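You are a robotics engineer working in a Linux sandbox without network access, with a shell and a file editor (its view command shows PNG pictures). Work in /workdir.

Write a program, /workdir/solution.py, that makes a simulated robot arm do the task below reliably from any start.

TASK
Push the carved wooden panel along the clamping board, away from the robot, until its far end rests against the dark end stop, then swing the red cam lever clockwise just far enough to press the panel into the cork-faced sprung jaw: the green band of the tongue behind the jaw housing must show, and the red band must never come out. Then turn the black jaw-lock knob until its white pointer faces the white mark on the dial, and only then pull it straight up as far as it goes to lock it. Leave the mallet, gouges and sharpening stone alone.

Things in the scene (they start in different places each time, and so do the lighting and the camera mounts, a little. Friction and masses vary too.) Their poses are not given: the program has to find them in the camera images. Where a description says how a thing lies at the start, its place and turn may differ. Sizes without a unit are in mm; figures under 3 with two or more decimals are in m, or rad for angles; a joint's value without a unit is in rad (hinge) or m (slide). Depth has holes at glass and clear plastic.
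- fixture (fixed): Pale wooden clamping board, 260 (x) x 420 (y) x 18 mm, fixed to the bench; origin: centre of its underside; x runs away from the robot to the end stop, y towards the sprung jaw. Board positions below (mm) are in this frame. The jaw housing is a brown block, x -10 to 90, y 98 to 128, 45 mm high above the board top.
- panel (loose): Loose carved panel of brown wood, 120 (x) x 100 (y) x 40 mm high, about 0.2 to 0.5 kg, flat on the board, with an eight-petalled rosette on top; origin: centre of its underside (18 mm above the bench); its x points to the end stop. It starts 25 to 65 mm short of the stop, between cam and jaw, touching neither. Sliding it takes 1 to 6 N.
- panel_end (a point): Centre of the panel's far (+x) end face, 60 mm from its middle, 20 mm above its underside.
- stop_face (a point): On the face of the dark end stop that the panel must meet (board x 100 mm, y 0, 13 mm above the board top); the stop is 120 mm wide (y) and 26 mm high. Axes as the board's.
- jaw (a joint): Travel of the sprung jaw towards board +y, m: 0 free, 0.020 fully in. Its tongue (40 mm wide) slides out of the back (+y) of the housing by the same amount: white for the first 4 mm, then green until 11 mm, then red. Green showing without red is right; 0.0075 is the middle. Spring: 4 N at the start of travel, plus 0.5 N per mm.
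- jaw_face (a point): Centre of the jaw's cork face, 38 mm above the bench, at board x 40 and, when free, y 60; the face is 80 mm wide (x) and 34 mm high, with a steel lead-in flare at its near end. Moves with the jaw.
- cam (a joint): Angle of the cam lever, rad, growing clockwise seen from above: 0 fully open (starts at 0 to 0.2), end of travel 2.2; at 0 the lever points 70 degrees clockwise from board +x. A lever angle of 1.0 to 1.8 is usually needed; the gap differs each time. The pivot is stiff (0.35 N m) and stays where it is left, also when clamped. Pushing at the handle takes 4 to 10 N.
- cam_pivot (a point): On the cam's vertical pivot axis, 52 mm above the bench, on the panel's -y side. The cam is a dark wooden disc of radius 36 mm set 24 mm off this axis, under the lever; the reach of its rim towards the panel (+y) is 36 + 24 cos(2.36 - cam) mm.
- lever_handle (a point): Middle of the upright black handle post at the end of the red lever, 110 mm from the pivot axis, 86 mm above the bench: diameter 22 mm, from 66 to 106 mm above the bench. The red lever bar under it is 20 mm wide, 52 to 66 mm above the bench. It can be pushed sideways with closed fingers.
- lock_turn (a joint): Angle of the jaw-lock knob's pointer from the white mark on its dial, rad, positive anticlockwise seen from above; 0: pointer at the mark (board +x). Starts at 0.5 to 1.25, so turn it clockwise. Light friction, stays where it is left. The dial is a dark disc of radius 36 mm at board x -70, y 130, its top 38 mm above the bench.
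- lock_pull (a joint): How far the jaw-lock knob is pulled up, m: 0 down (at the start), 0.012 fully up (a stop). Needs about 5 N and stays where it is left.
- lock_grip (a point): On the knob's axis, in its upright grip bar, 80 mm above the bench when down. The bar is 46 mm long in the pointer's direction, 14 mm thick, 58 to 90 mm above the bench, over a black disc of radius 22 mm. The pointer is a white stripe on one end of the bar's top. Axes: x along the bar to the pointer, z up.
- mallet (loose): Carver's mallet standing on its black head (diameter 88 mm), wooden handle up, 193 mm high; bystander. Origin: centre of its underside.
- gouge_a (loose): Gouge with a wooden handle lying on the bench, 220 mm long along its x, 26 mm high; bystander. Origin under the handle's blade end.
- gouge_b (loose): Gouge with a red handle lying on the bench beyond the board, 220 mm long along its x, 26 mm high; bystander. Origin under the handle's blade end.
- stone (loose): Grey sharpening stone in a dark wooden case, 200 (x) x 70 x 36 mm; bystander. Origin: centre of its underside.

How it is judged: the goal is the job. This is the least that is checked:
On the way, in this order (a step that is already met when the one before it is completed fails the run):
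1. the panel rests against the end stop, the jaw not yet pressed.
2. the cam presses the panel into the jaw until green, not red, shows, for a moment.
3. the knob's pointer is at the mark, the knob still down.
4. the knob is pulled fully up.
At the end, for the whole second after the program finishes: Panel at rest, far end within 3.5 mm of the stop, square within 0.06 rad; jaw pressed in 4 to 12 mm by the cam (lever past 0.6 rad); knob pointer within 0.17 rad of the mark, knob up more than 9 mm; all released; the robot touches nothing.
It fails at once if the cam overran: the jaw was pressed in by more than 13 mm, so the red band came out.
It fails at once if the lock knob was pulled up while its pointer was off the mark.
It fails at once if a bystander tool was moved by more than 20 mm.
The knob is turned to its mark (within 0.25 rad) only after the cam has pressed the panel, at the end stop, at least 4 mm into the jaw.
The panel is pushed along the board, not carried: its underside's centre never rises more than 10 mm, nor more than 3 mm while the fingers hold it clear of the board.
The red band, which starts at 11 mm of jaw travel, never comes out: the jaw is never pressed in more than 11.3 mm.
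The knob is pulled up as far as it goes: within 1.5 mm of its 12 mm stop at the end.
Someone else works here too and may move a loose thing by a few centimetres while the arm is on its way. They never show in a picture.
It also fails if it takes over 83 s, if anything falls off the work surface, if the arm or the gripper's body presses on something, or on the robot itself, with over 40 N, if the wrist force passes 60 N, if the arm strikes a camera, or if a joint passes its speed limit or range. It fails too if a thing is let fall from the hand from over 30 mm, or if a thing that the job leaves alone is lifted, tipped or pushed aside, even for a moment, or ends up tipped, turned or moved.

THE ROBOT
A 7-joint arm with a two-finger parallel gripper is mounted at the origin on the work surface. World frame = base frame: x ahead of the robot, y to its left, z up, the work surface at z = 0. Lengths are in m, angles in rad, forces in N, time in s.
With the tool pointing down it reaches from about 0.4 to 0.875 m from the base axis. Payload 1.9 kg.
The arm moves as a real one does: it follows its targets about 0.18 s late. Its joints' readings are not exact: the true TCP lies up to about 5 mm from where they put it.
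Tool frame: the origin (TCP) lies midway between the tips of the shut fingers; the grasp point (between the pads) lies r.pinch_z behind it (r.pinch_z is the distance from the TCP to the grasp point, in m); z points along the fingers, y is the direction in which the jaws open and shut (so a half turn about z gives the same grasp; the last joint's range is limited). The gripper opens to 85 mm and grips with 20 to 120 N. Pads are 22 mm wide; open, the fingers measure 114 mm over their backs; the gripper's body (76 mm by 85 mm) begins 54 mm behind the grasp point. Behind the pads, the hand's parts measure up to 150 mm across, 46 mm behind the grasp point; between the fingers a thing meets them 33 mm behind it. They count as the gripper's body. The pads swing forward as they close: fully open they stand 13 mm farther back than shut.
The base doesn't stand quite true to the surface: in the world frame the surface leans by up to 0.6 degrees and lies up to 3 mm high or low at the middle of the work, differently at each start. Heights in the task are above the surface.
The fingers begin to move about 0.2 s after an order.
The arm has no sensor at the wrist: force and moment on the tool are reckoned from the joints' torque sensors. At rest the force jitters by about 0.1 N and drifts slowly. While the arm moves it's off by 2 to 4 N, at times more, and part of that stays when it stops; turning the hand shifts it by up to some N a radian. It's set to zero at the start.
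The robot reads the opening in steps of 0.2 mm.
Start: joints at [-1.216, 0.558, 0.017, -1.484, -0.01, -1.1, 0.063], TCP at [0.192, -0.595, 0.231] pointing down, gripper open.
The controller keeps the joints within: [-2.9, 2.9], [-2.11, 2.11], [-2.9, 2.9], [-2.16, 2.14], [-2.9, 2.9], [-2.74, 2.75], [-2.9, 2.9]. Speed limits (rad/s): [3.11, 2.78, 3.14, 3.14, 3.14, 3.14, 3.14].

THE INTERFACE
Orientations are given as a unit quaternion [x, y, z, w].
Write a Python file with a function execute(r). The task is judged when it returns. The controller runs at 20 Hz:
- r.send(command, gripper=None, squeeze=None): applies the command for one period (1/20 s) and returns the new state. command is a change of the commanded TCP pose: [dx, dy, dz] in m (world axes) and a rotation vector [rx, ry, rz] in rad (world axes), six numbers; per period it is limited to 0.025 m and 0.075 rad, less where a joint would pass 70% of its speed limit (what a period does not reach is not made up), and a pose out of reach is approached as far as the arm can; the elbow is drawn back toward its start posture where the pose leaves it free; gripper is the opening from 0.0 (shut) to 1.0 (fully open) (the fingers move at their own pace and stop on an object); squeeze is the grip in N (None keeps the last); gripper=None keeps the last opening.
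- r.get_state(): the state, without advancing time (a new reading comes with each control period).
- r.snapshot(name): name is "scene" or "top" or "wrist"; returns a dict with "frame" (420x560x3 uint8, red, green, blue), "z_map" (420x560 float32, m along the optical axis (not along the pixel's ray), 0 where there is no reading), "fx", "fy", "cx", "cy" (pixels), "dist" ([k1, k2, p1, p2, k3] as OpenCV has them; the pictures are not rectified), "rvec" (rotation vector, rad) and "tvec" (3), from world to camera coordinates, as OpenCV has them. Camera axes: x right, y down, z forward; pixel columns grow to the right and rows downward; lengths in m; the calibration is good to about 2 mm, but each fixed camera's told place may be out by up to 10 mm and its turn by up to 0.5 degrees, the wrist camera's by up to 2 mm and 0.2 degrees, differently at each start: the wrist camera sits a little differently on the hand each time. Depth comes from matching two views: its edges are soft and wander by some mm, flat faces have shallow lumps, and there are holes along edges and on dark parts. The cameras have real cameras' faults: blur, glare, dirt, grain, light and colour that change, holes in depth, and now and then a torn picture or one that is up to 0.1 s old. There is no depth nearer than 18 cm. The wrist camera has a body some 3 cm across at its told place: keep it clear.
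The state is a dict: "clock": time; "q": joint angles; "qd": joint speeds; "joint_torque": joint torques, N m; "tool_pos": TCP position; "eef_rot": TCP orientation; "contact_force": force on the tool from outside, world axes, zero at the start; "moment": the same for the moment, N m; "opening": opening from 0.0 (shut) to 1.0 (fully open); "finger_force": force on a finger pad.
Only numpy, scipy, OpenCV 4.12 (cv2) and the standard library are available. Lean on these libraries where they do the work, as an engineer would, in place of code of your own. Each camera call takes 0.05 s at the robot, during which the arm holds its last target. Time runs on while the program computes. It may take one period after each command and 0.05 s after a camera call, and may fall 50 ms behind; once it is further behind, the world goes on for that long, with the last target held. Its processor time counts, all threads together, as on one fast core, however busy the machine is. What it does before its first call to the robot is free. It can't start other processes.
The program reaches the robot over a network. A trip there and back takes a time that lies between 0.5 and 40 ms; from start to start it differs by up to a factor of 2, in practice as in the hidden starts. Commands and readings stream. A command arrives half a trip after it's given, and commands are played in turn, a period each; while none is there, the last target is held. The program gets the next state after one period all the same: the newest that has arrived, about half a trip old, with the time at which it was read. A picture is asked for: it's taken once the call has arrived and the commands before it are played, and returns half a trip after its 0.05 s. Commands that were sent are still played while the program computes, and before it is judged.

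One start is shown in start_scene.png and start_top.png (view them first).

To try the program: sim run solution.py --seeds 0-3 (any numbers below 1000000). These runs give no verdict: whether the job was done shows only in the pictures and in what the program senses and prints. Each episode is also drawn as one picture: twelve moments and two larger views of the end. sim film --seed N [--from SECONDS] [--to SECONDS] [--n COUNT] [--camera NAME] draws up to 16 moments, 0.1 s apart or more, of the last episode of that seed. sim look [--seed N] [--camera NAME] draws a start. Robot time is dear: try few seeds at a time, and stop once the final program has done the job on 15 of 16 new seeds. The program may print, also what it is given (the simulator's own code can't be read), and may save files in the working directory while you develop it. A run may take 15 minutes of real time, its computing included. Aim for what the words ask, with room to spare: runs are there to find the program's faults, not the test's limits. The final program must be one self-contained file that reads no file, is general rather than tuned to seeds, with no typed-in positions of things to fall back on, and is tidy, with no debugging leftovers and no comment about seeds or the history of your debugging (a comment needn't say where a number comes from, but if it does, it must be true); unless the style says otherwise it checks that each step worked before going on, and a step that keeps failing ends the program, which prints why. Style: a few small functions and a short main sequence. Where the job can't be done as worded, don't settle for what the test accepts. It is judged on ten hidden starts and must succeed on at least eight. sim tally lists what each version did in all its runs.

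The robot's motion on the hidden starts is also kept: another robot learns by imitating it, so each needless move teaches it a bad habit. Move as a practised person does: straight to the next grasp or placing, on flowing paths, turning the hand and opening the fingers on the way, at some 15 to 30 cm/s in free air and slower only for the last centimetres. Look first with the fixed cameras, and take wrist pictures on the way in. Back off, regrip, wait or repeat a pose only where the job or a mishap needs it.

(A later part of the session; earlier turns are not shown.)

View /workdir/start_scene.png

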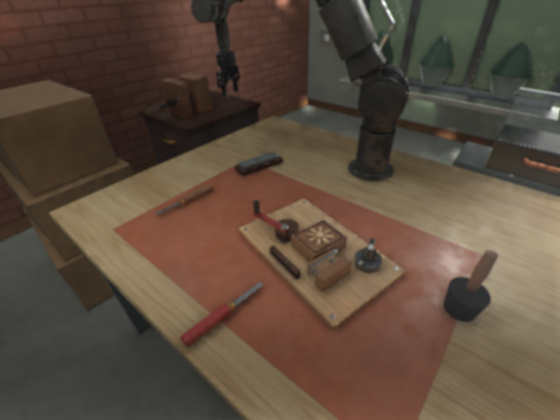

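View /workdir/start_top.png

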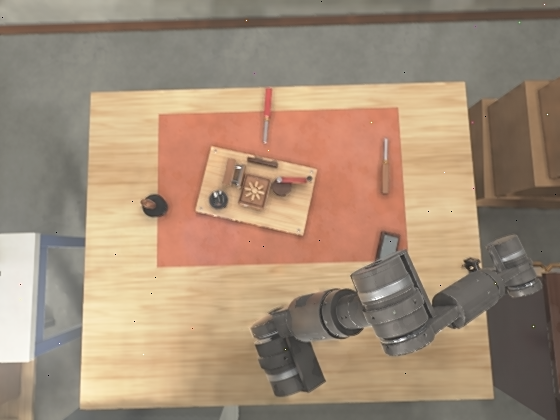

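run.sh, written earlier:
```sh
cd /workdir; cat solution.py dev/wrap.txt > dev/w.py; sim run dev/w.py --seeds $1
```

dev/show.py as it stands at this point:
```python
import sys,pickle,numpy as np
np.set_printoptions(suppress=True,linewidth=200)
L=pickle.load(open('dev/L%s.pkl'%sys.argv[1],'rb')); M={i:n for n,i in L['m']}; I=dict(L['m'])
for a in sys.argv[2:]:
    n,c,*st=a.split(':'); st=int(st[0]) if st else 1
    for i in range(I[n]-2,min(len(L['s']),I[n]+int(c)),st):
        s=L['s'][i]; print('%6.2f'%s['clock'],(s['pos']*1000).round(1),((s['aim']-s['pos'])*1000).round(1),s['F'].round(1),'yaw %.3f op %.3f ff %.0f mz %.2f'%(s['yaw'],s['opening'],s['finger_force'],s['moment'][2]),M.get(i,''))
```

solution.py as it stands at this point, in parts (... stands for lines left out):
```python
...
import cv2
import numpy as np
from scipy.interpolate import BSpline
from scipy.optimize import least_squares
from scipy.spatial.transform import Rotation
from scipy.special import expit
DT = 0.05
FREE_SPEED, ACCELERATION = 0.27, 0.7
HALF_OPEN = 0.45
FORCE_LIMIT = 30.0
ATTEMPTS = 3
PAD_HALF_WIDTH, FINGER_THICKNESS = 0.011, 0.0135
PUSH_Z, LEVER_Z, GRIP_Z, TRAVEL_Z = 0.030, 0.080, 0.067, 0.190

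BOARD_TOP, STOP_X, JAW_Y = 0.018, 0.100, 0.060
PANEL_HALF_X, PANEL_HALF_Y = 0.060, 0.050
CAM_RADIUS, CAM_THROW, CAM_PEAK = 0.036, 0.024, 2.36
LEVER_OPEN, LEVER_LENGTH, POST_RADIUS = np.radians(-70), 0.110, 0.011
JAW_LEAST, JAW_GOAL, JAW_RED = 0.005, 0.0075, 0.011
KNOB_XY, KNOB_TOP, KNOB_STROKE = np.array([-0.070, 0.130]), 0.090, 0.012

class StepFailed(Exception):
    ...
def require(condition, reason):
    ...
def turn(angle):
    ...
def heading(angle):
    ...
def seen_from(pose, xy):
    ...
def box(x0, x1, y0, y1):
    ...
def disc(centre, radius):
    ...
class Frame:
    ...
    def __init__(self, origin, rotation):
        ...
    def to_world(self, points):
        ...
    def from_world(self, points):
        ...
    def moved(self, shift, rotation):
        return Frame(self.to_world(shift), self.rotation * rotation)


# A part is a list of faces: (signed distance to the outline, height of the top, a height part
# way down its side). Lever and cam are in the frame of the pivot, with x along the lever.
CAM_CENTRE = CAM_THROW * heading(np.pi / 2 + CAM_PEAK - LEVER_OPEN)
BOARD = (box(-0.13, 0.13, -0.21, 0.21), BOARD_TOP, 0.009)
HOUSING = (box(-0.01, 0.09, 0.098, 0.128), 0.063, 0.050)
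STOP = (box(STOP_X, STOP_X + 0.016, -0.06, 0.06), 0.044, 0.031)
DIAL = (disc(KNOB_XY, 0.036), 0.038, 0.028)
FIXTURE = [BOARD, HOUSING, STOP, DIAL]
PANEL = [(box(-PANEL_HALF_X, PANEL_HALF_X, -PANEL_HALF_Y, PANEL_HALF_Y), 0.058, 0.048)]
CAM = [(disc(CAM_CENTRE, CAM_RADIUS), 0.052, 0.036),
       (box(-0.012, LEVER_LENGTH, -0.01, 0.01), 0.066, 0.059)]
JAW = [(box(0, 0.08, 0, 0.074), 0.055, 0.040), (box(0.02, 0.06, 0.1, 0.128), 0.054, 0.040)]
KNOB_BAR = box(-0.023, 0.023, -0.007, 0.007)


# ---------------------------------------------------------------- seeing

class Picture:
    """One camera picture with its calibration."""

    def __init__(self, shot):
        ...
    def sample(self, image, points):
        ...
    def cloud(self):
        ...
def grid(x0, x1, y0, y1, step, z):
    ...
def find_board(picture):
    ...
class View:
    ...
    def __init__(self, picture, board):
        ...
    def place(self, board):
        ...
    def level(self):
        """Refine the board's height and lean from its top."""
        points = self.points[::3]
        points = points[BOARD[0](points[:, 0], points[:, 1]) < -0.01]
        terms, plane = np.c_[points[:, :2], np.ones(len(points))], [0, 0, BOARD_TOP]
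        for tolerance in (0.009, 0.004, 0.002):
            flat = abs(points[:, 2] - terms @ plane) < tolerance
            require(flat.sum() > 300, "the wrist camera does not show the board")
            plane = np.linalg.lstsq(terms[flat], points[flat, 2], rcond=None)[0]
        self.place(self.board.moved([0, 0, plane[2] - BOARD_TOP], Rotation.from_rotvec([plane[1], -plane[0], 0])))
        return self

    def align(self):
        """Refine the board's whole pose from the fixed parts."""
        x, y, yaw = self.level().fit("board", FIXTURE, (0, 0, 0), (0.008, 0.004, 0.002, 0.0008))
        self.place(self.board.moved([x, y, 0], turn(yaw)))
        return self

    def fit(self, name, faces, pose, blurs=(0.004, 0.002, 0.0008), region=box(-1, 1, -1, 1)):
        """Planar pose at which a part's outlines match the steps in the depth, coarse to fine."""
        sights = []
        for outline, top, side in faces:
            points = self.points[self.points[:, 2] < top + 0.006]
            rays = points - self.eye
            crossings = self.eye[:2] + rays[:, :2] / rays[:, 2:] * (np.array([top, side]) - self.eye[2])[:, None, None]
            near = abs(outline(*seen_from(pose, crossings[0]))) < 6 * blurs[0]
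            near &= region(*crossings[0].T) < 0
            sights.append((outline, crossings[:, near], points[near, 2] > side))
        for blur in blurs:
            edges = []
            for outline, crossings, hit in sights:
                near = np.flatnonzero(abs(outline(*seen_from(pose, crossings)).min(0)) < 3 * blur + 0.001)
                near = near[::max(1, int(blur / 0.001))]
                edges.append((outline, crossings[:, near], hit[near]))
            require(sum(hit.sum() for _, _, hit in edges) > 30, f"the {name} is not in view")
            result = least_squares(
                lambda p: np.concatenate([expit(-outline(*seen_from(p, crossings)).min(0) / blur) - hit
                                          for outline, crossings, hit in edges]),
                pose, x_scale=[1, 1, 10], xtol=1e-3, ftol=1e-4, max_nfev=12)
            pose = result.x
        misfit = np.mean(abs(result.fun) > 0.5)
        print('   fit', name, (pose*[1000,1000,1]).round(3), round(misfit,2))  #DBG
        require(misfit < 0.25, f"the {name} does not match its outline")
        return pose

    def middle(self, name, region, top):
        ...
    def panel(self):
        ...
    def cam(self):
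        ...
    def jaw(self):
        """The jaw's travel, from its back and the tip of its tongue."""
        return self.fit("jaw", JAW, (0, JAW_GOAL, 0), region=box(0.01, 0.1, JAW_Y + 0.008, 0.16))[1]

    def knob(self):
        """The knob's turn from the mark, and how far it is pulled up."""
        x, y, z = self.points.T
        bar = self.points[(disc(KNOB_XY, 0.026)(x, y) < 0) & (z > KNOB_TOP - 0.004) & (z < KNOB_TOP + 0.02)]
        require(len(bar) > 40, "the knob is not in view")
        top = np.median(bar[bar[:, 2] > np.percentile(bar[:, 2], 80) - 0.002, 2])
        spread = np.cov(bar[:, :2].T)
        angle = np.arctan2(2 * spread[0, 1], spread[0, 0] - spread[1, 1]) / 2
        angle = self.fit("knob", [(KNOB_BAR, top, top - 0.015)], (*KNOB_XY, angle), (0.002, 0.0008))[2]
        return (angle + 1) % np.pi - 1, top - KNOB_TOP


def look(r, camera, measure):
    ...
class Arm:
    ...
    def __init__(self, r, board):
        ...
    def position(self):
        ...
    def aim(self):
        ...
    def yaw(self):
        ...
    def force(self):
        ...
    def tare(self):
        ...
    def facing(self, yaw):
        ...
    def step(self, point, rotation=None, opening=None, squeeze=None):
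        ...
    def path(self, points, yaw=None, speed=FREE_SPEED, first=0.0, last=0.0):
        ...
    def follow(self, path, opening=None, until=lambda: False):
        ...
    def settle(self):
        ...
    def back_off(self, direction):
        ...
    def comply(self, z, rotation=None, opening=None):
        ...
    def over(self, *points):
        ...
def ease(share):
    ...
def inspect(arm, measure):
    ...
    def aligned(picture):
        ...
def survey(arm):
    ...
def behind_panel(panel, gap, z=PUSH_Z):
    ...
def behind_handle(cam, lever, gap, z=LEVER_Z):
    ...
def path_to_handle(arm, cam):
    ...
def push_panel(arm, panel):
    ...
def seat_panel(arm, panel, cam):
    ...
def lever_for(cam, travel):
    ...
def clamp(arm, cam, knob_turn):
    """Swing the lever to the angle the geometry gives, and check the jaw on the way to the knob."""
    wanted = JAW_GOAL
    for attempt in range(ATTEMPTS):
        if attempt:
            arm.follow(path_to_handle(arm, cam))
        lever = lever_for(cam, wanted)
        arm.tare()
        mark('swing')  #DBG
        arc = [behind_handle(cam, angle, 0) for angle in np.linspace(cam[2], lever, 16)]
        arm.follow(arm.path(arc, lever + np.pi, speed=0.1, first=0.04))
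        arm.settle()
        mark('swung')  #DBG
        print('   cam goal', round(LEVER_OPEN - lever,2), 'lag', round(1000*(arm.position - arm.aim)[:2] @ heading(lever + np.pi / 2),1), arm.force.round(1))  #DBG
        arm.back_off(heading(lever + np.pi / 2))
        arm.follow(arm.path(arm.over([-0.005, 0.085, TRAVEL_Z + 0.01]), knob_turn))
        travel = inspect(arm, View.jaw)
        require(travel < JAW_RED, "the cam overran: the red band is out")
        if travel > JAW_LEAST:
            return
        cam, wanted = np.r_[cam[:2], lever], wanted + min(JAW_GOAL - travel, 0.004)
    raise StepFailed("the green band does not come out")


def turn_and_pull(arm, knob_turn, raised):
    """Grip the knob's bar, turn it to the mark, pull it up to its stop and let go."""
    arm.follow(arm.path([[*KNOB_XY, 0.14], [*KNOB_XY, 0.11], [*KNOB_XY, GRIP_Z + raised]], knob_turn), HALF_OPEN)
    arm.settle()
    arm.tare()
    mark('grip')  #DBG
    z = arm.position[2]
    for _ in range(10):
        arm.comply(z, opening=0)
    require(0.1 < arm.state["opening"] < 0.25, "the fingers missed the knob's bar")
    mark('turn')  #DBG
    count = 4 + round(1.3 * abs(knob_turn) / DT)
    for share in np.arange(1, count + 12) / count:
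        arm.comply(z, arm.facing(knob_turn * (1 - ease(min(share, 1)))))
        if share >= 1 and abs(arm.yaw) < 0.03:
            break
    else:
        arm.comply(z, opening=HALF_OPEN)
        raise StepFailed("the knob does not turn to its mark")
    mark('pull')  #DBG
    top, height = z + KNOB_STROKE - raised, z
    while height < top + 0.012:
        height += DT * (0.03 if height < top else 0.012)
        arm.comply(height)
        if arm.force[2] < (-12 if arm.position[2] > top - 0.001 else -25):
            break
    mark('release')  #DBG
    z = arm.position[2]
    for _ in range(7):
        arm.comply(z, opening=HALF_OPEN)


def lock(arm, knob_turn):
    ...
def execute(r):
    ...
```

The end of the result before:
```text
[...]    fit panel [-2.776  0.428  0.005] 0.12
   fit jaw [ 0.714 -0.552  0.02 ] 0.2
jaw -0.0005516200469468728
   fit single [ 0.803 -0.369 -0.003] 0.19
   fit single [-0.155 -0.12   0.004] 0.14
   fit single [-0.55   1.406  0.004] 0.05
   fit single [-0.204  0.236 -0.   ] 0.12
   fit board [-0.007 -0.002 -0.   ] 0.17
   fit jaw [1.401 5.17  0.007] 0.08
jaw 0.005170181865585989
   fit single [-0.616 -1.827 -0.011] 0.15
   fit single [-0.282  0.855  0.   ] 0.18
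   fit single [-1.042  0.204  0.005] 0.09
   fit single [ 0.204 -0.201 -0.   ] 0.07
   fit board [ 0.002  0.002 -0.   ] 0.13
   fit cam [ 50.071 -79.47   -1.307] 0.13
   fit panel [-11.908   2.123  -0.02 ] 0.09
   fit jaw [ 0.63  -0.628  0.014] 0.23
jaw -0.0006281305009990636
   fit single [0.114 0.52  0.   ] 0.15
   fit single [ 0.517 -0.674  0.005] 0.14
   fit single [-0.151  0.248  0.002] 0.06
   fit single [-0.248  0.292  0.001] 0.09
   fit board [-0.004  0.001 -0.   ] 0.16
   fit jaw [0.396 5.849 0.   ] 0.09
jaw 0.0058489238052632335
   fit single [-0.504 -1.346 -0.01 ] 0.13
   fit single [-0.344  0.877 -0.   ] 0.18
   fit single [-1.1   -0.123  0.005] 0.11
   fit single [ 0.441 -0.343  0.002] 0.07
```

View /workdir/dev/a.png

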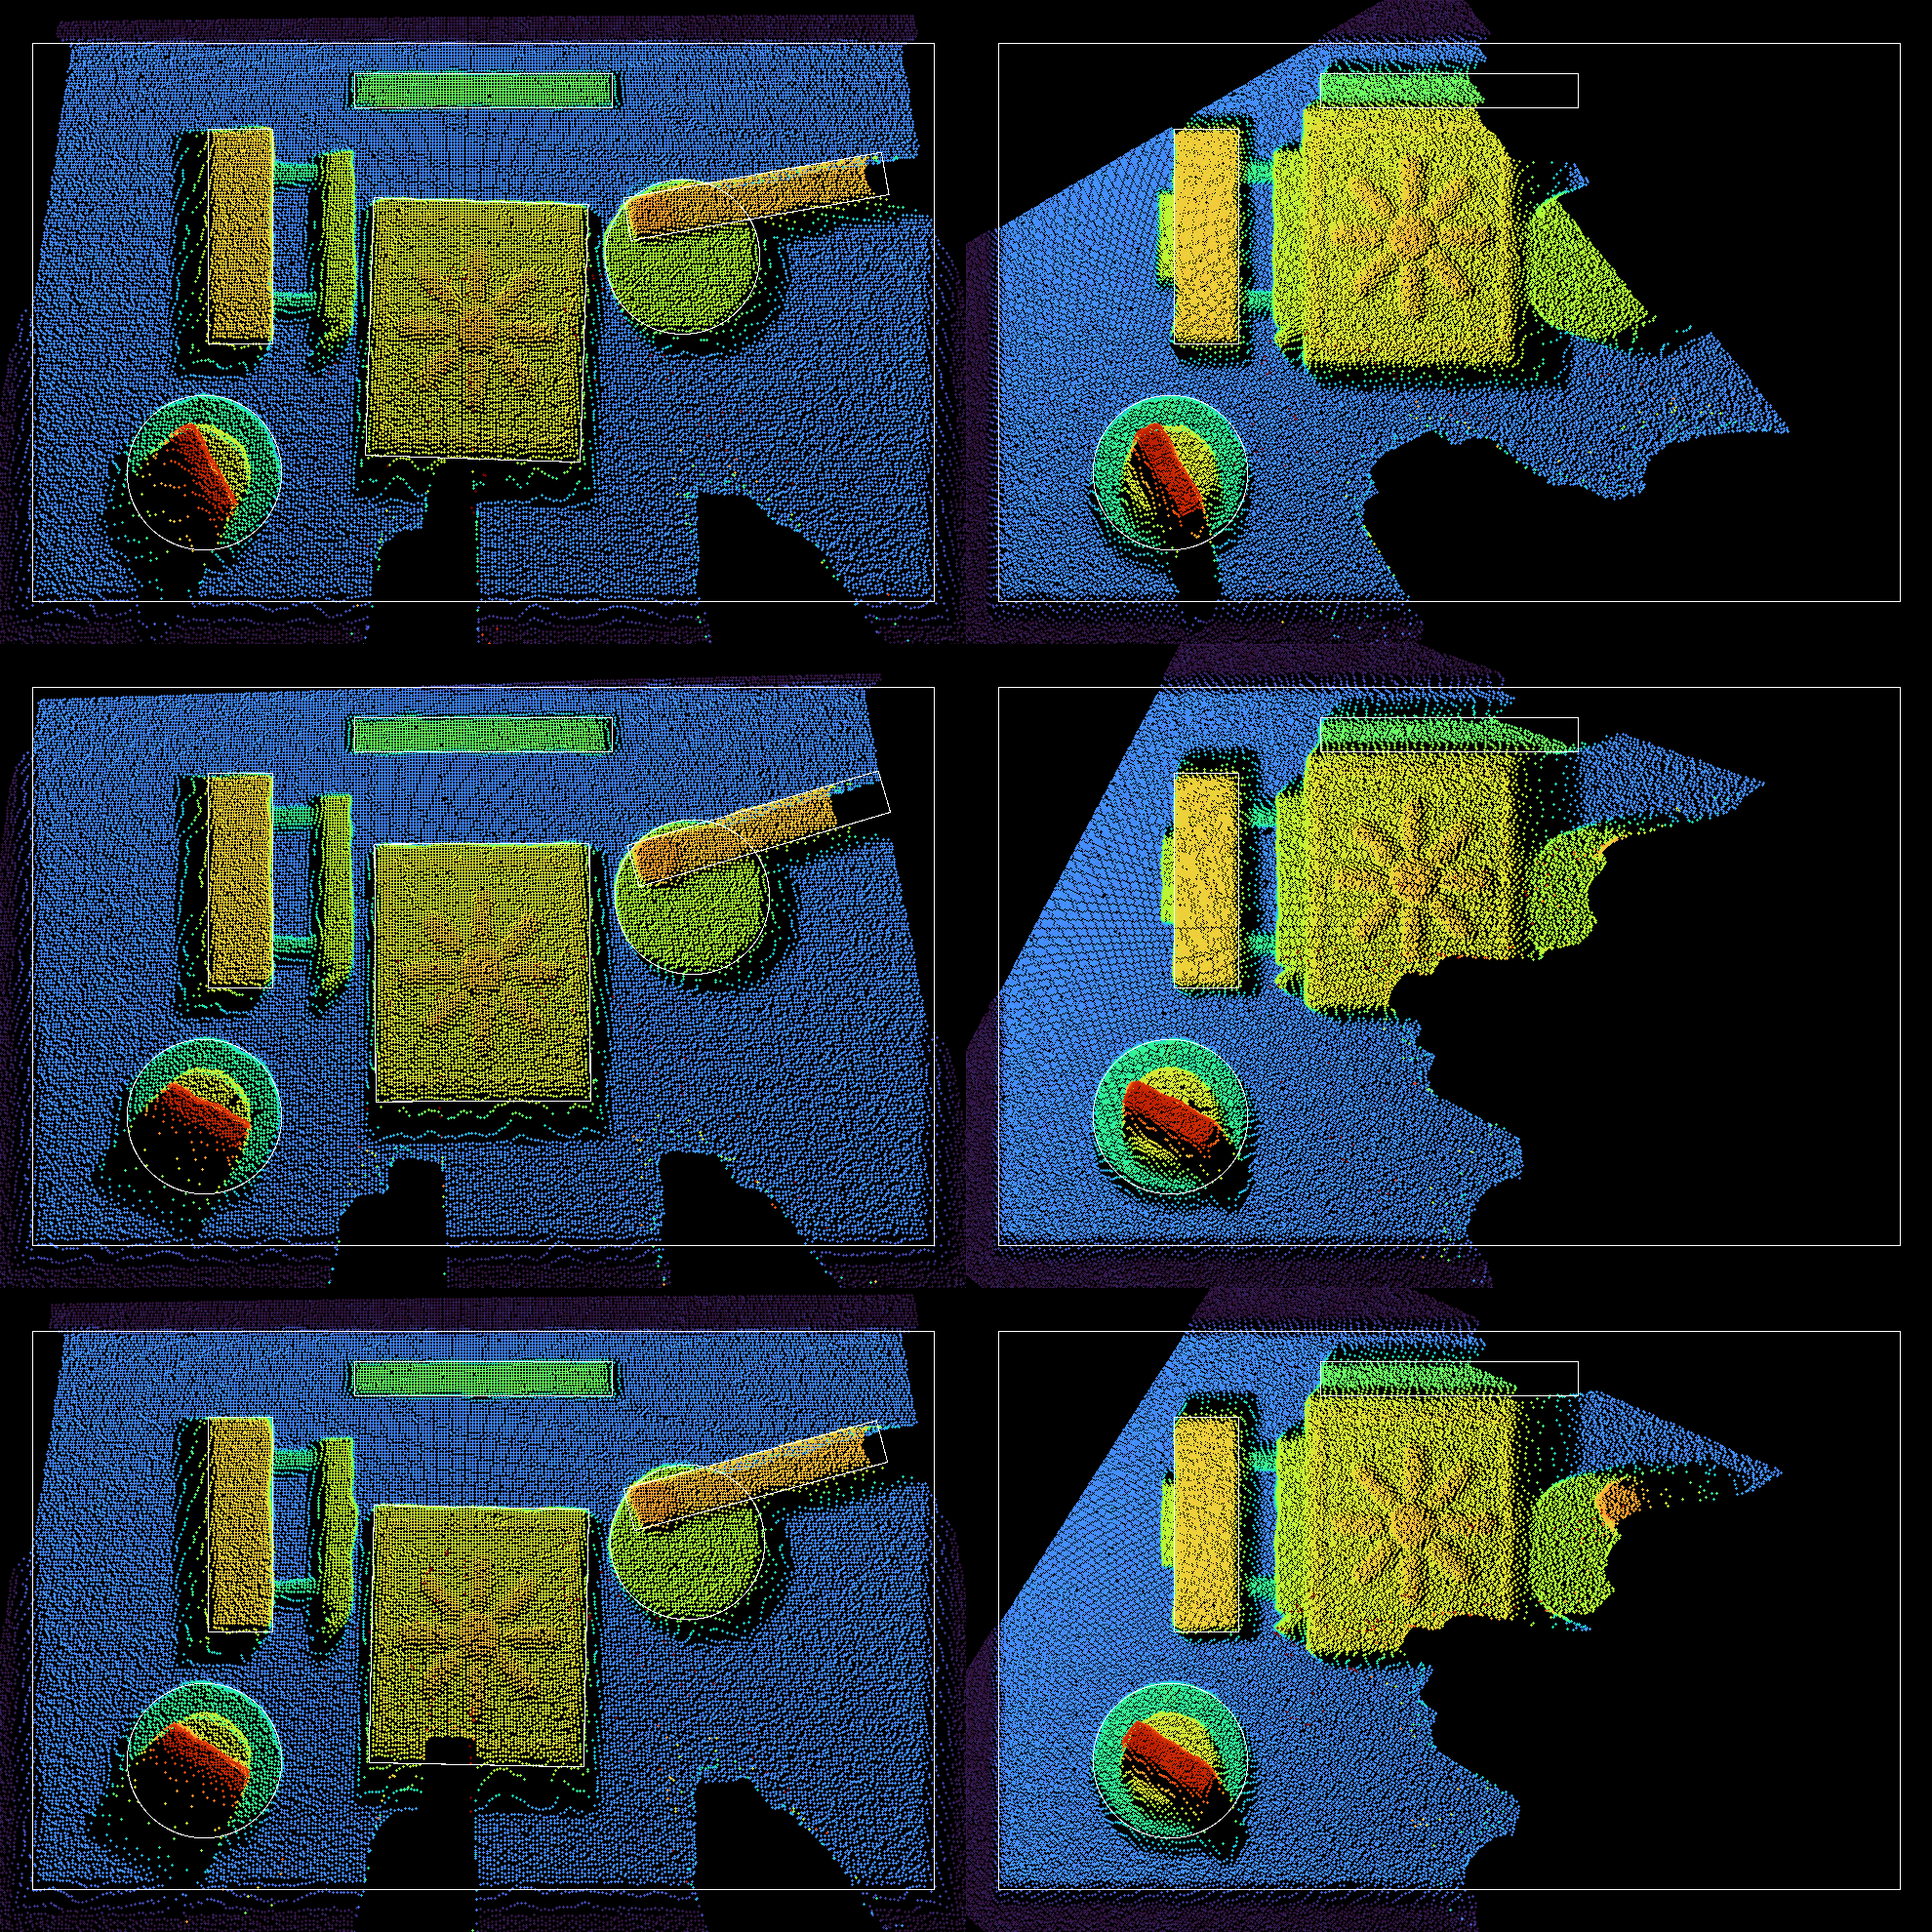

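```bash
cd /workdir; python3 - <<'E'
s=open('solution.py').read()
def rep(a,b):
    global s
    assert a in s,a
    s=s.replace(a,b)
rep('''        x, y, yaw = self.level().fit("board", FIXTURE, (0, 0, 0), (0.008, 0.004, 0.002, 0.0008))''',
'''        tongue = box(0.015, 0.065, 0.12, 0.145)
        x, y, yaw = self.level().fit("board", FIXTURE, (0, 0, 0), (0.008, 0.004, 0.002, 0.0008),
                                     region=lambda x, y: -tongue(x, y))''')
rep("abs(result.fun) > 0.5","abs(result.fun) > 0.9")
rep("misfit < 0.25","misfit < 0.13")
rep("round(misfit,2))","round(misfit,3))")
rep('''        arm.follow(arm.path(arc, lever + np.pi, speed=0.1, first=0.04))
        arm.settle()
''','''        arm.follow(arm.path(arc, lever + np.pi, speed=0.1, first=0.04, last=0.02))
        # The arm yields under the load, so the swing ends on where the hand is, not its target.
        back = heading(lever + np.pi / 2)
        arm.follow(arm.path([behind_handle(cam, lever, -0.009)], speed=0.012, first=0.012),
                   until=lambda: (arm.position - arc[-1])[:2] @ back < 0.001)
''')
rep("round(1000*(arm.position - arm.aim)[:2] @ heading(lever + np.pi / 2),1)","round(1000*(arm.position - arc[-1])[:2] @ back,1)")
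rep("arm.back_off(heading(lever + np.pi / 2))","arm.back_off(back)")
rep("(0.03 if height < top else 0.012)","(0.03 if height < top else 0.008)")
rep("(-12 if","(-10 if")
open('solution.py','w').write(s)
E
cat > dev/green.py <<'E'
import sys,pickle,io,contextlib; sys.path.insert(0,'.')
from solution import *
ims=[]
for tag in sys.argv[1:]:
  L=pickle.load(open('dev/L%s.pkl'%tag,'rb')); res=[]; col=[]
  for n,i,c in L['p'][-2:]:
    b=L['s'][min(i,len(L['s'])-1)]['board']; B=Frame(b[0],Rotation.from_quat(b[1]))
    with contextlib.redirect_stdout(io.StringIO()): v=View(Picture(c),B).align()
    G=grid(.01,.07,.115,.15,.0002,.054); im=v.picture.sample(v.picture.rgb,v.board.to_world(G)); col.append(im[::-1,::-1,::-1])
    p=im[70:130].astype(float).mean(0); g=p[:,1]-p[:,0]; lum=p[:,0]; k=g.argmax(); w=k+lum[k:k+30].argmax()
    up=k+np.argmax(lum[k:]>(lum[max(0,k-8):k+8].min()+lum[w])/2)
    res.append('green/white edge -> travel %.1f, white middle -> %.1f'%(115+up*.2-128+4,115+w*.2-128+2))
    if len(res)==1:
        x,y,z=v.points.T
        with contextlib.redirect_stdout(io.StringIO()): pp=v.fit('p',PANEL,(.04,.017,0),region=box(-.04,0,-.02,.05)); j=v.jaw()
        res.append('depth jaw %.1f panel x %.1f yaw %.3f'%(j*1000,pp[0]*1000,pp[2]))
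  print(tag,res); ims.append(np.vstack(col))
cv2.imwrite('dev/a.png',np.hstack(ims))
E
python3 dev/green.py 5561 2840 2752; sh dev/run.sh 3-8 | tee dev/o.txt; python3 dev/green.py $(awk '/ log /{print $2}' dev/o.txt)
```

View /workdir/dev/a.png

```text
5561 ['green/white edge -> travel 7.2, white middle -> 8.4', 'depth jaw 7.6 panel x 40.2 yaw -0.002', 'green/white edge -> travel 6.6, white middle -> 7.6']
2840 ['green/white edge -> travel 7.8, white middle -> 8.2', 'depth jaw 5.4 panel x 40.0 yaw -0.015', 'green/white edge -> travel 7.2, white middle -> 7.6']
2752 ['green/white edge -> travel 7.2, white middle -> 7.8', 'depth jaw 6.1 panel x 40.7 yaw 0.043', 'green/white edge -> travel 6.8, white middle -> 7.4']
seed 3: ran (20.47 s, 0.07 s of it while the program computed)
  peaks (forces smoothed over 0.04 s; joint_speed as a share of its limit): {'wrist_N': 29.89, 'joint_speed': 0.35}
  printed:
       fit board [ 7.68  10.168 -0.021] 0.001
       fit panel [ 3.139 -0.663  0.002] 0.001
       fit cam [ 49.939 -83.211  -1.301] 0.013
       fit knob [-70.428 130.075   0.935] 0.004
       fit panel [ 3.188 -2.434 -0.001] 0.0
       felt True [-9.   2.1 12.8] 1.6
       fit board [-0.096 -1.399  0.001] 0.0
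       fit panel [40.117 -1.025  0.005] 0.0
       cam goal 1.45 lag 0.9 [ 6.6 -2.2  0.5]
       fit board [-1.848 -0.217 -0.   ] 0.001
       fit jaw [2.086 7.408 0.015] 0.021
       fit board [ 1.115 -0.556  0.002] 0.001
       fit knob [-70.53  130.174  -0.011] 0.0
       knob -0.011 12.5
    Done: the panel is clamped and the jaw is locked.
       log 5079
seed 4: ran (20.22 s, 0.07 s of it while the program computed)
  peaks (forces smoothed over 0.04 s; joint_speed as a share of its limit): {'wrist_N': 35.58, 'joint_speed': 0.39}
  printed:
       fit board [15.249  5.495 -0.01 ] 0.002
       fit panel [ 7.588  1.103 -0.002] 0.003
       fit cam [ 50.22  -83.573  -1.311] 0.008
       fit knob [-69.703 130.015   1.119] 0.0
       fit panel [ 7.681 -0.12  -0.005] 0.0
       felt True [-9.2  4.2  9.1] 1.6
       fit board [-0.013 -1.05   0.001] 0.0
       fit panel [40.01  -4.166  0.003] 0.0
       cam goal 1.47 lag 0.5 [ 5.5 -5.4  1.1]
       fit board [-1.973  0.239 -0.001] 0.002
       fit jaw [1.337 7.356 0.01 ] 0.02
       fit board [ 1.249 -0.563  0.004] 0.001
       fit knob [-69.974 130.227  -0.014] 0.0
       knob -0.014 12.57
    Done: the panel is clamped and the jaw is locked.
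       log 8947
seed 5: ran (21.15 s, 0.06 s of it while the program computed)
  peaks (forces smoothed over 0.04 s; joint_speed as a share of its limit): {'wrist_N': 31.84, 'joint_speed': 0.42}
  printed:
       fit board [10.372  4.746  0.019] 0.006
       fit panel [-20.309   3.092  -0.013] 0.008
       fit cam [ 49.959 -83.247  -1.305] 0.008
       fit knob [-69.384 129.445   1.193] 0.004
       fit panel [-20.478   1.802  -0.013] 0.0
       felt True [-9.2  1.5  8.1] 2.6
       fit board [ 0.795 -0.732  0.002] 0.001
       fit panel [39.706  3.759  0.004] 0.0
       cam goal 1.45 lag 0.8 [ 4.4 -3.9  0.2]
       fit board [-2.635  1.982 -0.002] 0.005
       fit jaw [0.798 7.597 0.004] 0.016
       fit board [ 1.364 -2.473  0.003] 0.001
       fit knob [-70.311 130.353  -0.008] 0.0
       knob -0.008 12.09
    Done: the panel is clamped and the jaw is locked.
       log 7835
seed 6: ran (21.12 s, 0.07 s of it while the program computed)
  peaks (forces smoothed over 0.04 s; joint_speed as a share of its limit): {'wrist_N': 33.2, 'joint_speed': 0.4}
  printed:
       fit board [ 7.937  9.067 -0.013] 0.001
       fit panel [ 1.424 -0.656  0.022] 0.0
       fit cam [ 49.96 -81.17  -1.22] 0.006
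       fit knob [-70.17  129.283   1.208] 0.0
       fit panel [ 1.483 -1.944  0.025] 0.0
       felt True [-9.8  4.7  9.9] 0.9
       fit board [ 0.627 -1.445  0.001] 0.002
       fit panel [39.877 -4.507  0.009] 0.0
       cam goal 1.35 lag 1.0 [5.7 0.4 1.3]
       fit board [-1.446  0.064  0.001] 0.004
       fit jaw [1.981 6.789 0.009] 0.019
       fit board [ 0.539 -0.668  0.003] 0.001
       fit knob [-69.826 130.341  -0.008] 0.0
       knob -0.008 12.37
    Done: the panel is clamped and the jaw is locked.
       log 3451
seed 7: ran (20.79 s, 0.06 s of it while the program computed)
  peaks (forces smoothed over 0.04 s; joint_speed as a share of its limit): {'wrist_N': 32.71, 'joint_speed': 0.49}
  printed:
       fit board [ 2.244  7.777 -0.013] 0.008
       fit panel [ 5.442  0.86  -0.017] 0.001
       fit cam [ 50.177 -79.154  -1.272] 0.009
       fit knob [-69.55  129.355   0.841] 0.009
       fit panel [ 5.41  -0.234 -0.011] 0.0
       felt True [-10.2   3.   10.8] 0.9
       fit board [ 0.78  -1.821  0.002] 0.002
       fit panel [39.49   4.077  0.012] 0.0
       cam goal 1.25 lag 0.6 [ 7.5 -1.1  1.9]
       fit board [-1.614 -0.387  0.001] 0.003
       fit jaw [1.394 7.846 0.009] 0.019
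       fit board [1.228 0.385 0.006] 0.0
       fit knob [-70.298 130.276   0.   ] 0.0
       knob 0.0 12.2
    Done: the panel is clamped and the jaw is locked.
       log 8152
seed 8: ran (21.14 s, 0.06 s of it while the program computed)
  peaks (forces smoothed over 0.04 s; joint_speed as a share of its limit): {'wrist_N': 27.89, 'joint_speed': 0.38}
  printed:
       fit board [6.509 9.562 0.009] 0.004
       fit panel [-18.393   1.146  -0.017] 0.001
       fit cam [ 49.928 -82.67   -1.258] 0.002
       fit knob [-69.459 129.781   0.658] 0.002
       fit panel [-18.485  -0.256  -0.011] 0.0
       felt True [-11.    0.4  13.1] 0.8
       fit board [ 0.29  -1.104  0.002] 0.001
       fit panel [39.6    0.969  0.006] 0.0
       cam goal 1.42 lag 0.9 [ 8.  -6.7  1.3]
       fit board [-1.853 -0.207 -0.003] 0.004
       fit jaw [0.238 7.617 0.004] 0.018
       fit board [0.764 0.064 0.005] 0.0
       fit knob [-70.596 130.161  -0.01 ] 0.0
       knob -0.01 12.37
    Done: the panel is clamped and the jaw is locked.
       log 2262
seed 3 drawn, picture: /workdir/pics/film_22_3.png
seed 4 drawn, picture: /workdir/pics/film_22_4.png
seed 5 drawn, picture: /workdir/pics/film_22_5.png
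seed 6 drawn, picture: /workdir/pics/film_22_6.png
seed 7 drawn, picture: /workdir/pics/film_22_7.png
seed 8 drawn, picture: /workdir/pics/film_22_8.png
6 run
5079 ['green/white edge -> travel 8.6, white middle -> 9.8', 'depth jaw 7.4 panel x 41.0 yaw 0.018', 'green/white edge -> travel 8.4, white middle -> 8.8']
8947 ['green/white edge -> travel 8.2, white middle -> 9.4', 'depth jaw 7.4 panel x 41.1 yaw 0.027', 'green/white edge -> travel 7.8, white middle -> 8.4']
7835 ['green/white edge -> travel 8.0, white middle -> 8.8', 'depth jaw 7.6 panel x 38.3 yaw -0.065', 'green/white edge -> travel 7.8, white middle -> 8.6']
3451 ['green/white edge -> travel 7.8, white middle -> 9.0', 'depth jaw 6.8 panel x 40.1 yaw 0.094', 'green/white edge -> travel 7.8, white middle -> 8.4']
8152 ['green/white edge -> travel 8.2, white middle -> 9.2', 'depth jaw 7.9 panel x 40.5 yaw -0.021', 'green/white edge -> travel 7.8, white middle -> 8.2']
2262 ['green/white edge -> travel 8.2, white middle -> 8.6', 'depth jaw 7.6 panel x 40.4 yaw -0.008', 'green/white edge -> travel 7.6, white middle -> 8.0']
```

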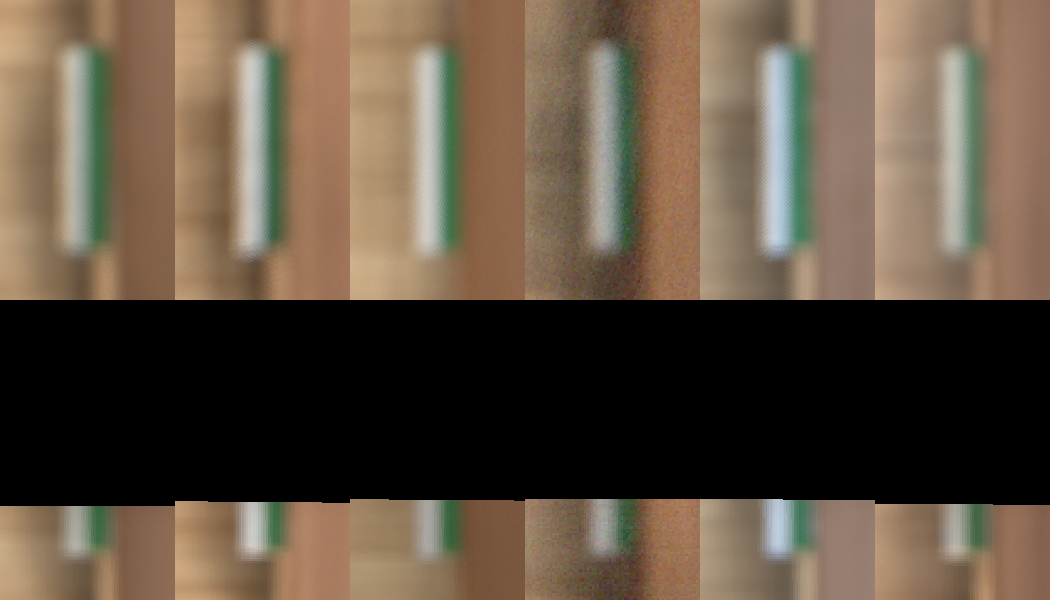

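```bash
cd /workdir; cat > dev/moved.py <<'E'
import sys,pickle,io,contextlib; sys.path.insert(0,'.')
from solution import *
cols=[]
for tag in sys.argv[1:]:
    L=pickle.load(open('dev/L%s.pkl'%tag,'rb')); col=[]
    for (n,i,c),j in ((L['p'][0],L['p'][1][1]+1),(L['p'][1],L['p'][1][1]+1),(L['p'][-2],L['p'][-2][1]+1)):
        b=L['s'][min(j,len(L['s'])-1)]['board']; B=Frame(b[0],Rotation.from_quat(b[1])); p=Picture(c)
        col.append(p.sample(p.rgb,B.to_world(grid(-.11,.13,-.07,.15,.001,.058)))[::-1,::-1,::-1])
    cols.append(np.vstack(col))
cv2.imwrite('dev/a.png',np.vstack([np.hstack(cols[k:k+9]+[0*cols[0]]*(9-len(cols[k:k+9]))) for k in range(0,len(cols),9)]))
E
python3 dev/moved.py 5561 2840 2752 $(awk '/ log /{print $2}' dev/o.txt)
```

View /workdir/dev/a.png

View /workdir/pics/film_22_6.png

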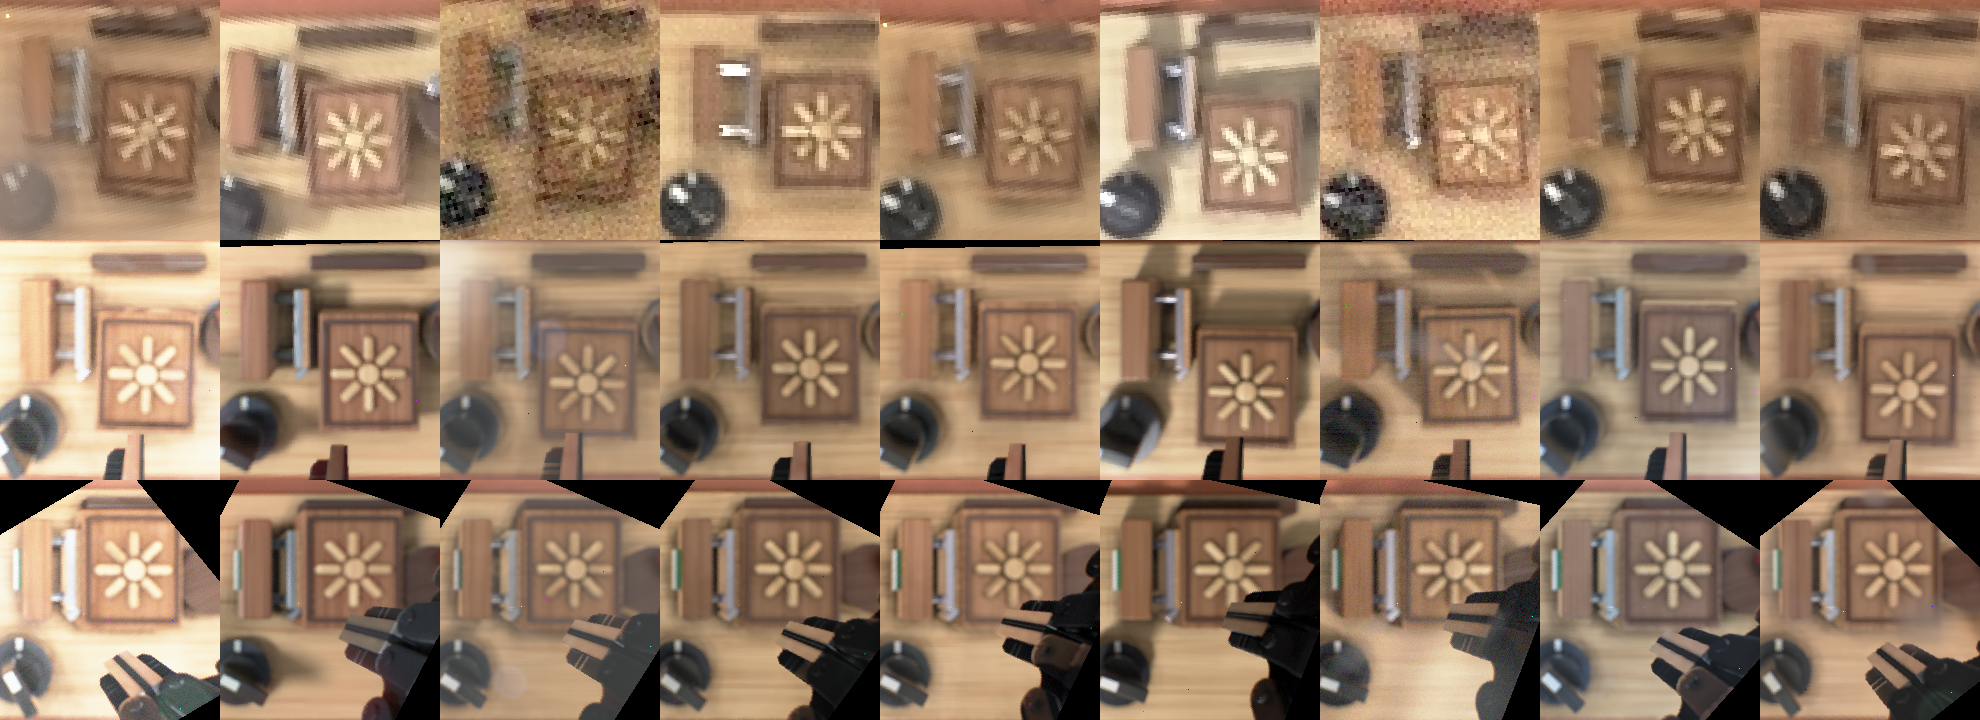

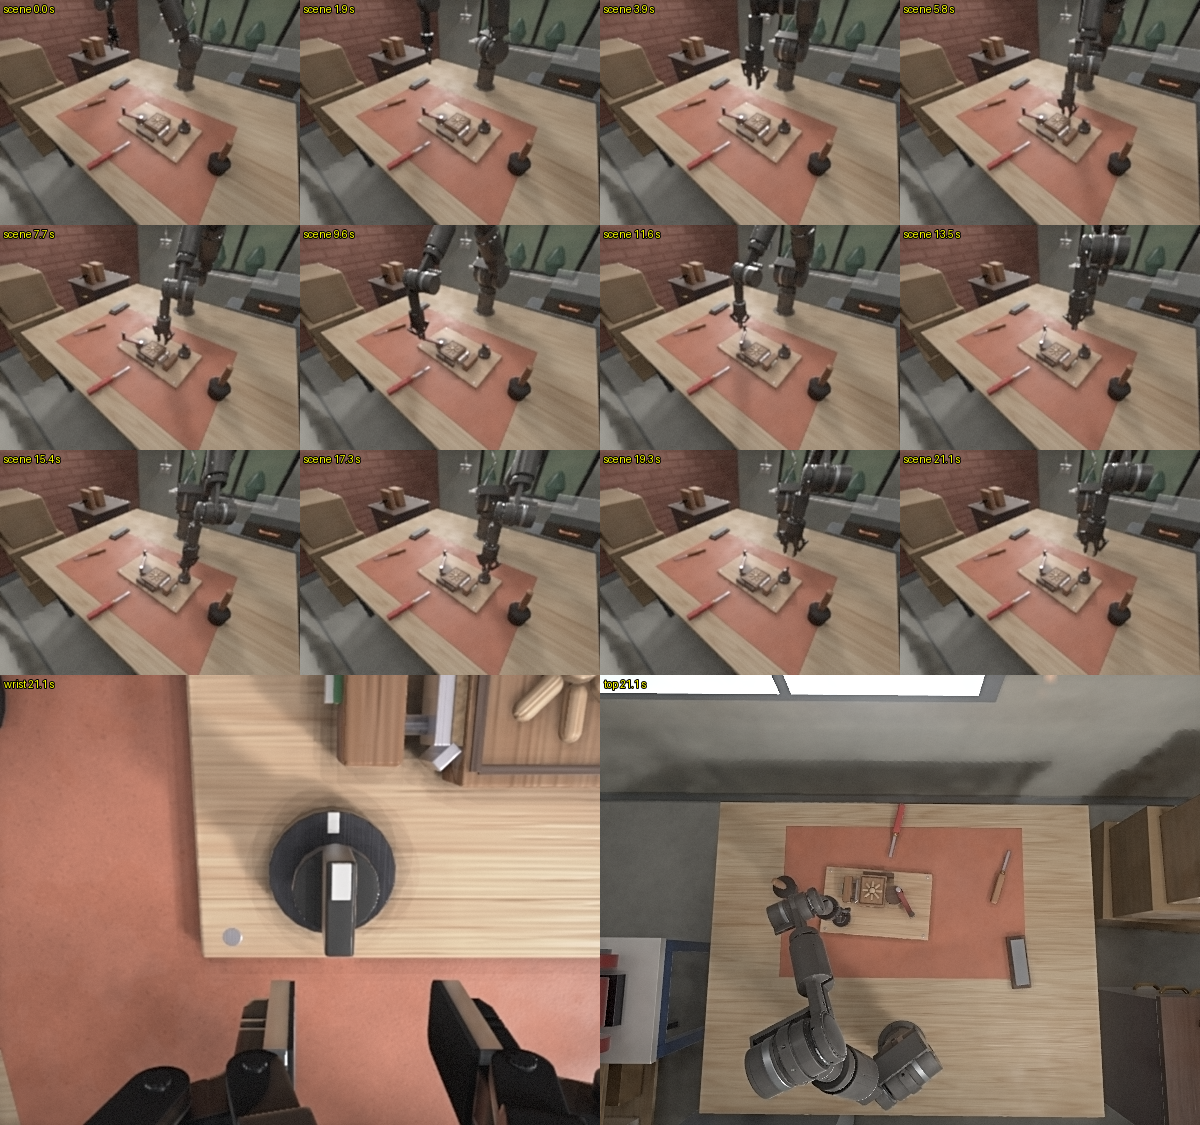

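```bash
cd /workdir; python3 - <<'E'
s=open('solution.py').read()
def rep(a,b):
    global s
    assert a in s,a
    s=s.replace(a,b)
rep('''        spread = np.cov(bar[:, :2].T)
        angle = np.arctan2(2 * spread[0, 1], spread[0, 0] - spread[1, 1]) / 2
        angle = self.fit("knob", [(KNOB_BAR, top, top - 0.015)], (*KNOB_XY, angle), (0.002, 0.0008))[2]
''','''        x, y = (bar[abs(bar[:, 2] - top) < 0.002, :2] - KNOB_XY).T
        angle = np.angle(np.sum((x + 1j * y) ** 2)) / 2  # the bar's long axis
''')
rep("KNOB_BAR = box(-0.023, 0.023, -0.007, 0.007)\n","")
rep("(0.008, 0.004, 0.002, 0.0008)","(0.012, 0.005, 0.002, 0.0008)")
rep("(0.009, 0.004, 0.002)","(0.012, 0.005, 0.002)")
rep("blurs=(0.004, 0.002, 0.0008)","blurs=(0.005, 0.002, 0.0008)")
rep("JAW = [(box(0, 0.08, 0, 0.074), 0.055, 0.040), (box(0.02, 0.06, 0.1, 0.128), 0.054, 0.040)]",
    "JAW = [(box(-0.04, 0.04, 0, 0.074), 0.055, 0.040), (box(-0.02, 0.02, 0.1, 0.128), 0.054, 0.040)]")
rep("(0, JAW_GOAL, 0)","(JAW_X, JAW_GOAL, 0)")
rep("BOARD_TOP, STOP_X, JAW_Y = 0.018, 0.100, 0.060","BOARD_TOP, STOP_X, JAW_X, JAW_Y = 0.018, 0.100, 0.040, 0.060")
open('solution.py','w').write(s)
E
cat > dev/stress.py <<'E'
import sys,pickle,io,contextlib,glob,time; sys.path.insert(0,'.')
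from solution import *
np.set_printoptions(suppress=True,linewidth=200)
rng=np.random.default_rng(0)
for f in sorted(glob.glob('dev/L*.pkl')):
    L=pickle.load(open(f,'rb')); buf=io.StringIO()
    def get(k):
        n,i,c=L['p'][k]; b=L['s'][min(i+1,len(L['s'])-1)]['board']; return c,Frame(b[0],Rotation.from_quat(b[1]))
    with contextlib.redirect_stdout(buf):
        c,B=get(1); t=time.process_time(); v=View(Picture(c),B).align(); cam=v.cam(); v.panel(); k0=v.knob(); t=time.process_time()-t
        c2,B2=get(-2); v2=View(Picture(c2),B2).align(); j=v2.jaw(); k1=v2.knob()
        c3,B3=get(-1); k2=View(Picture(c3),B3).align().knob()
        mis=max(float(l.split()[-1]) for l in buf.getvalue().splitlines())
        ok=[]
        for d in(.02,.03,.04):
            n=0
            for a in np.arange(6)*1.05:
                try:
                    w=View(Picture(c),B.moved([*d*heading(a),rng.uniform(-.008,.008)],turn(rng.uniform(-.06,.06)))).align()
                    n+=np.linalg.norm(w.board.origin-v.board.origin)<.0005
                except StepFailed: pass
            ok.append(int(n))
        g=c['frame'].max(2); dark=cv2.blur(g,(3,3))<np.percentile(g,50)*.5
        try:
            w=View(Picture(dict(c,z_map=np.where(dark,0,c['z_map']))),B).align(); h=((w.cam()-cam)*1000).round(1),np.round(w.knob(),3)
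        except StepFailed as e: h=e
    print(f[5:9],'t %.2f'%t,'mis',mis,'jaw %.1f'%(j*1000),'knob',np.round([*k0,*k1,*k2],4),'basin',ok,'holes',h)
E
OMP_NUM_THREADS=1 OPENBLAS_NUM_THREADS=1 python3 dev/stress.py
```

```text
2262 t 0.15 mis 0.018 jaw 7.8 knob [ 0.6335  0.0002  0.6048  0.0003 -0.0063  0.0124] basin [6, 6, 6] holes (array([-0.2,  0.2,  2.9]), array([0.574, 0.   ]))
2752 t 0.14 mis 0.016 jaw 6.2 knob [ 1.0091 -0.0004  0.992   0.0001  0.0139  0.0122] basin [6, 6, 6] holes (array([-0. ,  0. ,  0.4]), array([ 1.009, -0.   ]))
2840 t 0.13 mis 0.019 jaw 5.8 knob [ 1.0881 -0.0002  1.0609 -0.0002  0.0011  0.0117] basin [6, 6, 6] holes (array([-0.2,  0.4,  0.8]), array([0.982, 0.   ]))
3451 t 0.13 mis 0.019 jaw 7.2 knob [ 1.2396  0.0002  1.2065  0.0004 -0.0036  0.0124] basin [6, 6, 6] holes (array([-0.1,  0.2, -0.2]), array([1.173, 0.001]))
5079 t 0.13 mis 0.02 jaw 8.0 knob [ 0.9331  0.0003  0.9275  0.0005 -0.0178  0.0125] basin [6, 6, 6] holes (array([-0.1,  0.1,  1.3]), array([0.85 , 0.001]))
5561 t 0.12 mis 0.018 jaw 7.6 knob [ 0.4685  0.0004  0.5154  0.0003 -0.0018  0.0124] basin [6, 6, 6] holes (array([-0. , -0.1,  0.5]), array([0.468, 0.   ]))
7835 t 0.13 mis 0.018 jaw 7.7 knob [ 1.2351 -0.0001  1.2     0.0001  0.0059  0.0121] basin [6, 6, 6] holes (array([ 0.5,  0.2, -8.1]), array([1.206, 0.   ]))
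8152 t 0.13 mis 0.019 jaw 8.2 knob [ 0.8235  0.0002  0.8169  0.0002 -0.0042  0.0122] basin [6, 6, 6] holes (array([-0.1,  0.3,  0.8]), array([0.815, 0.   ]))
8947 t 0.14 mis 0.021 jaw 7.7 knob [ 1.088   0.0003  1.0632  0.0004 -0.015   0.0126] basin [6, 6, 6] holes (array([-0. ,  0.1,  0.6]), array([1.055, 0.001]))
```

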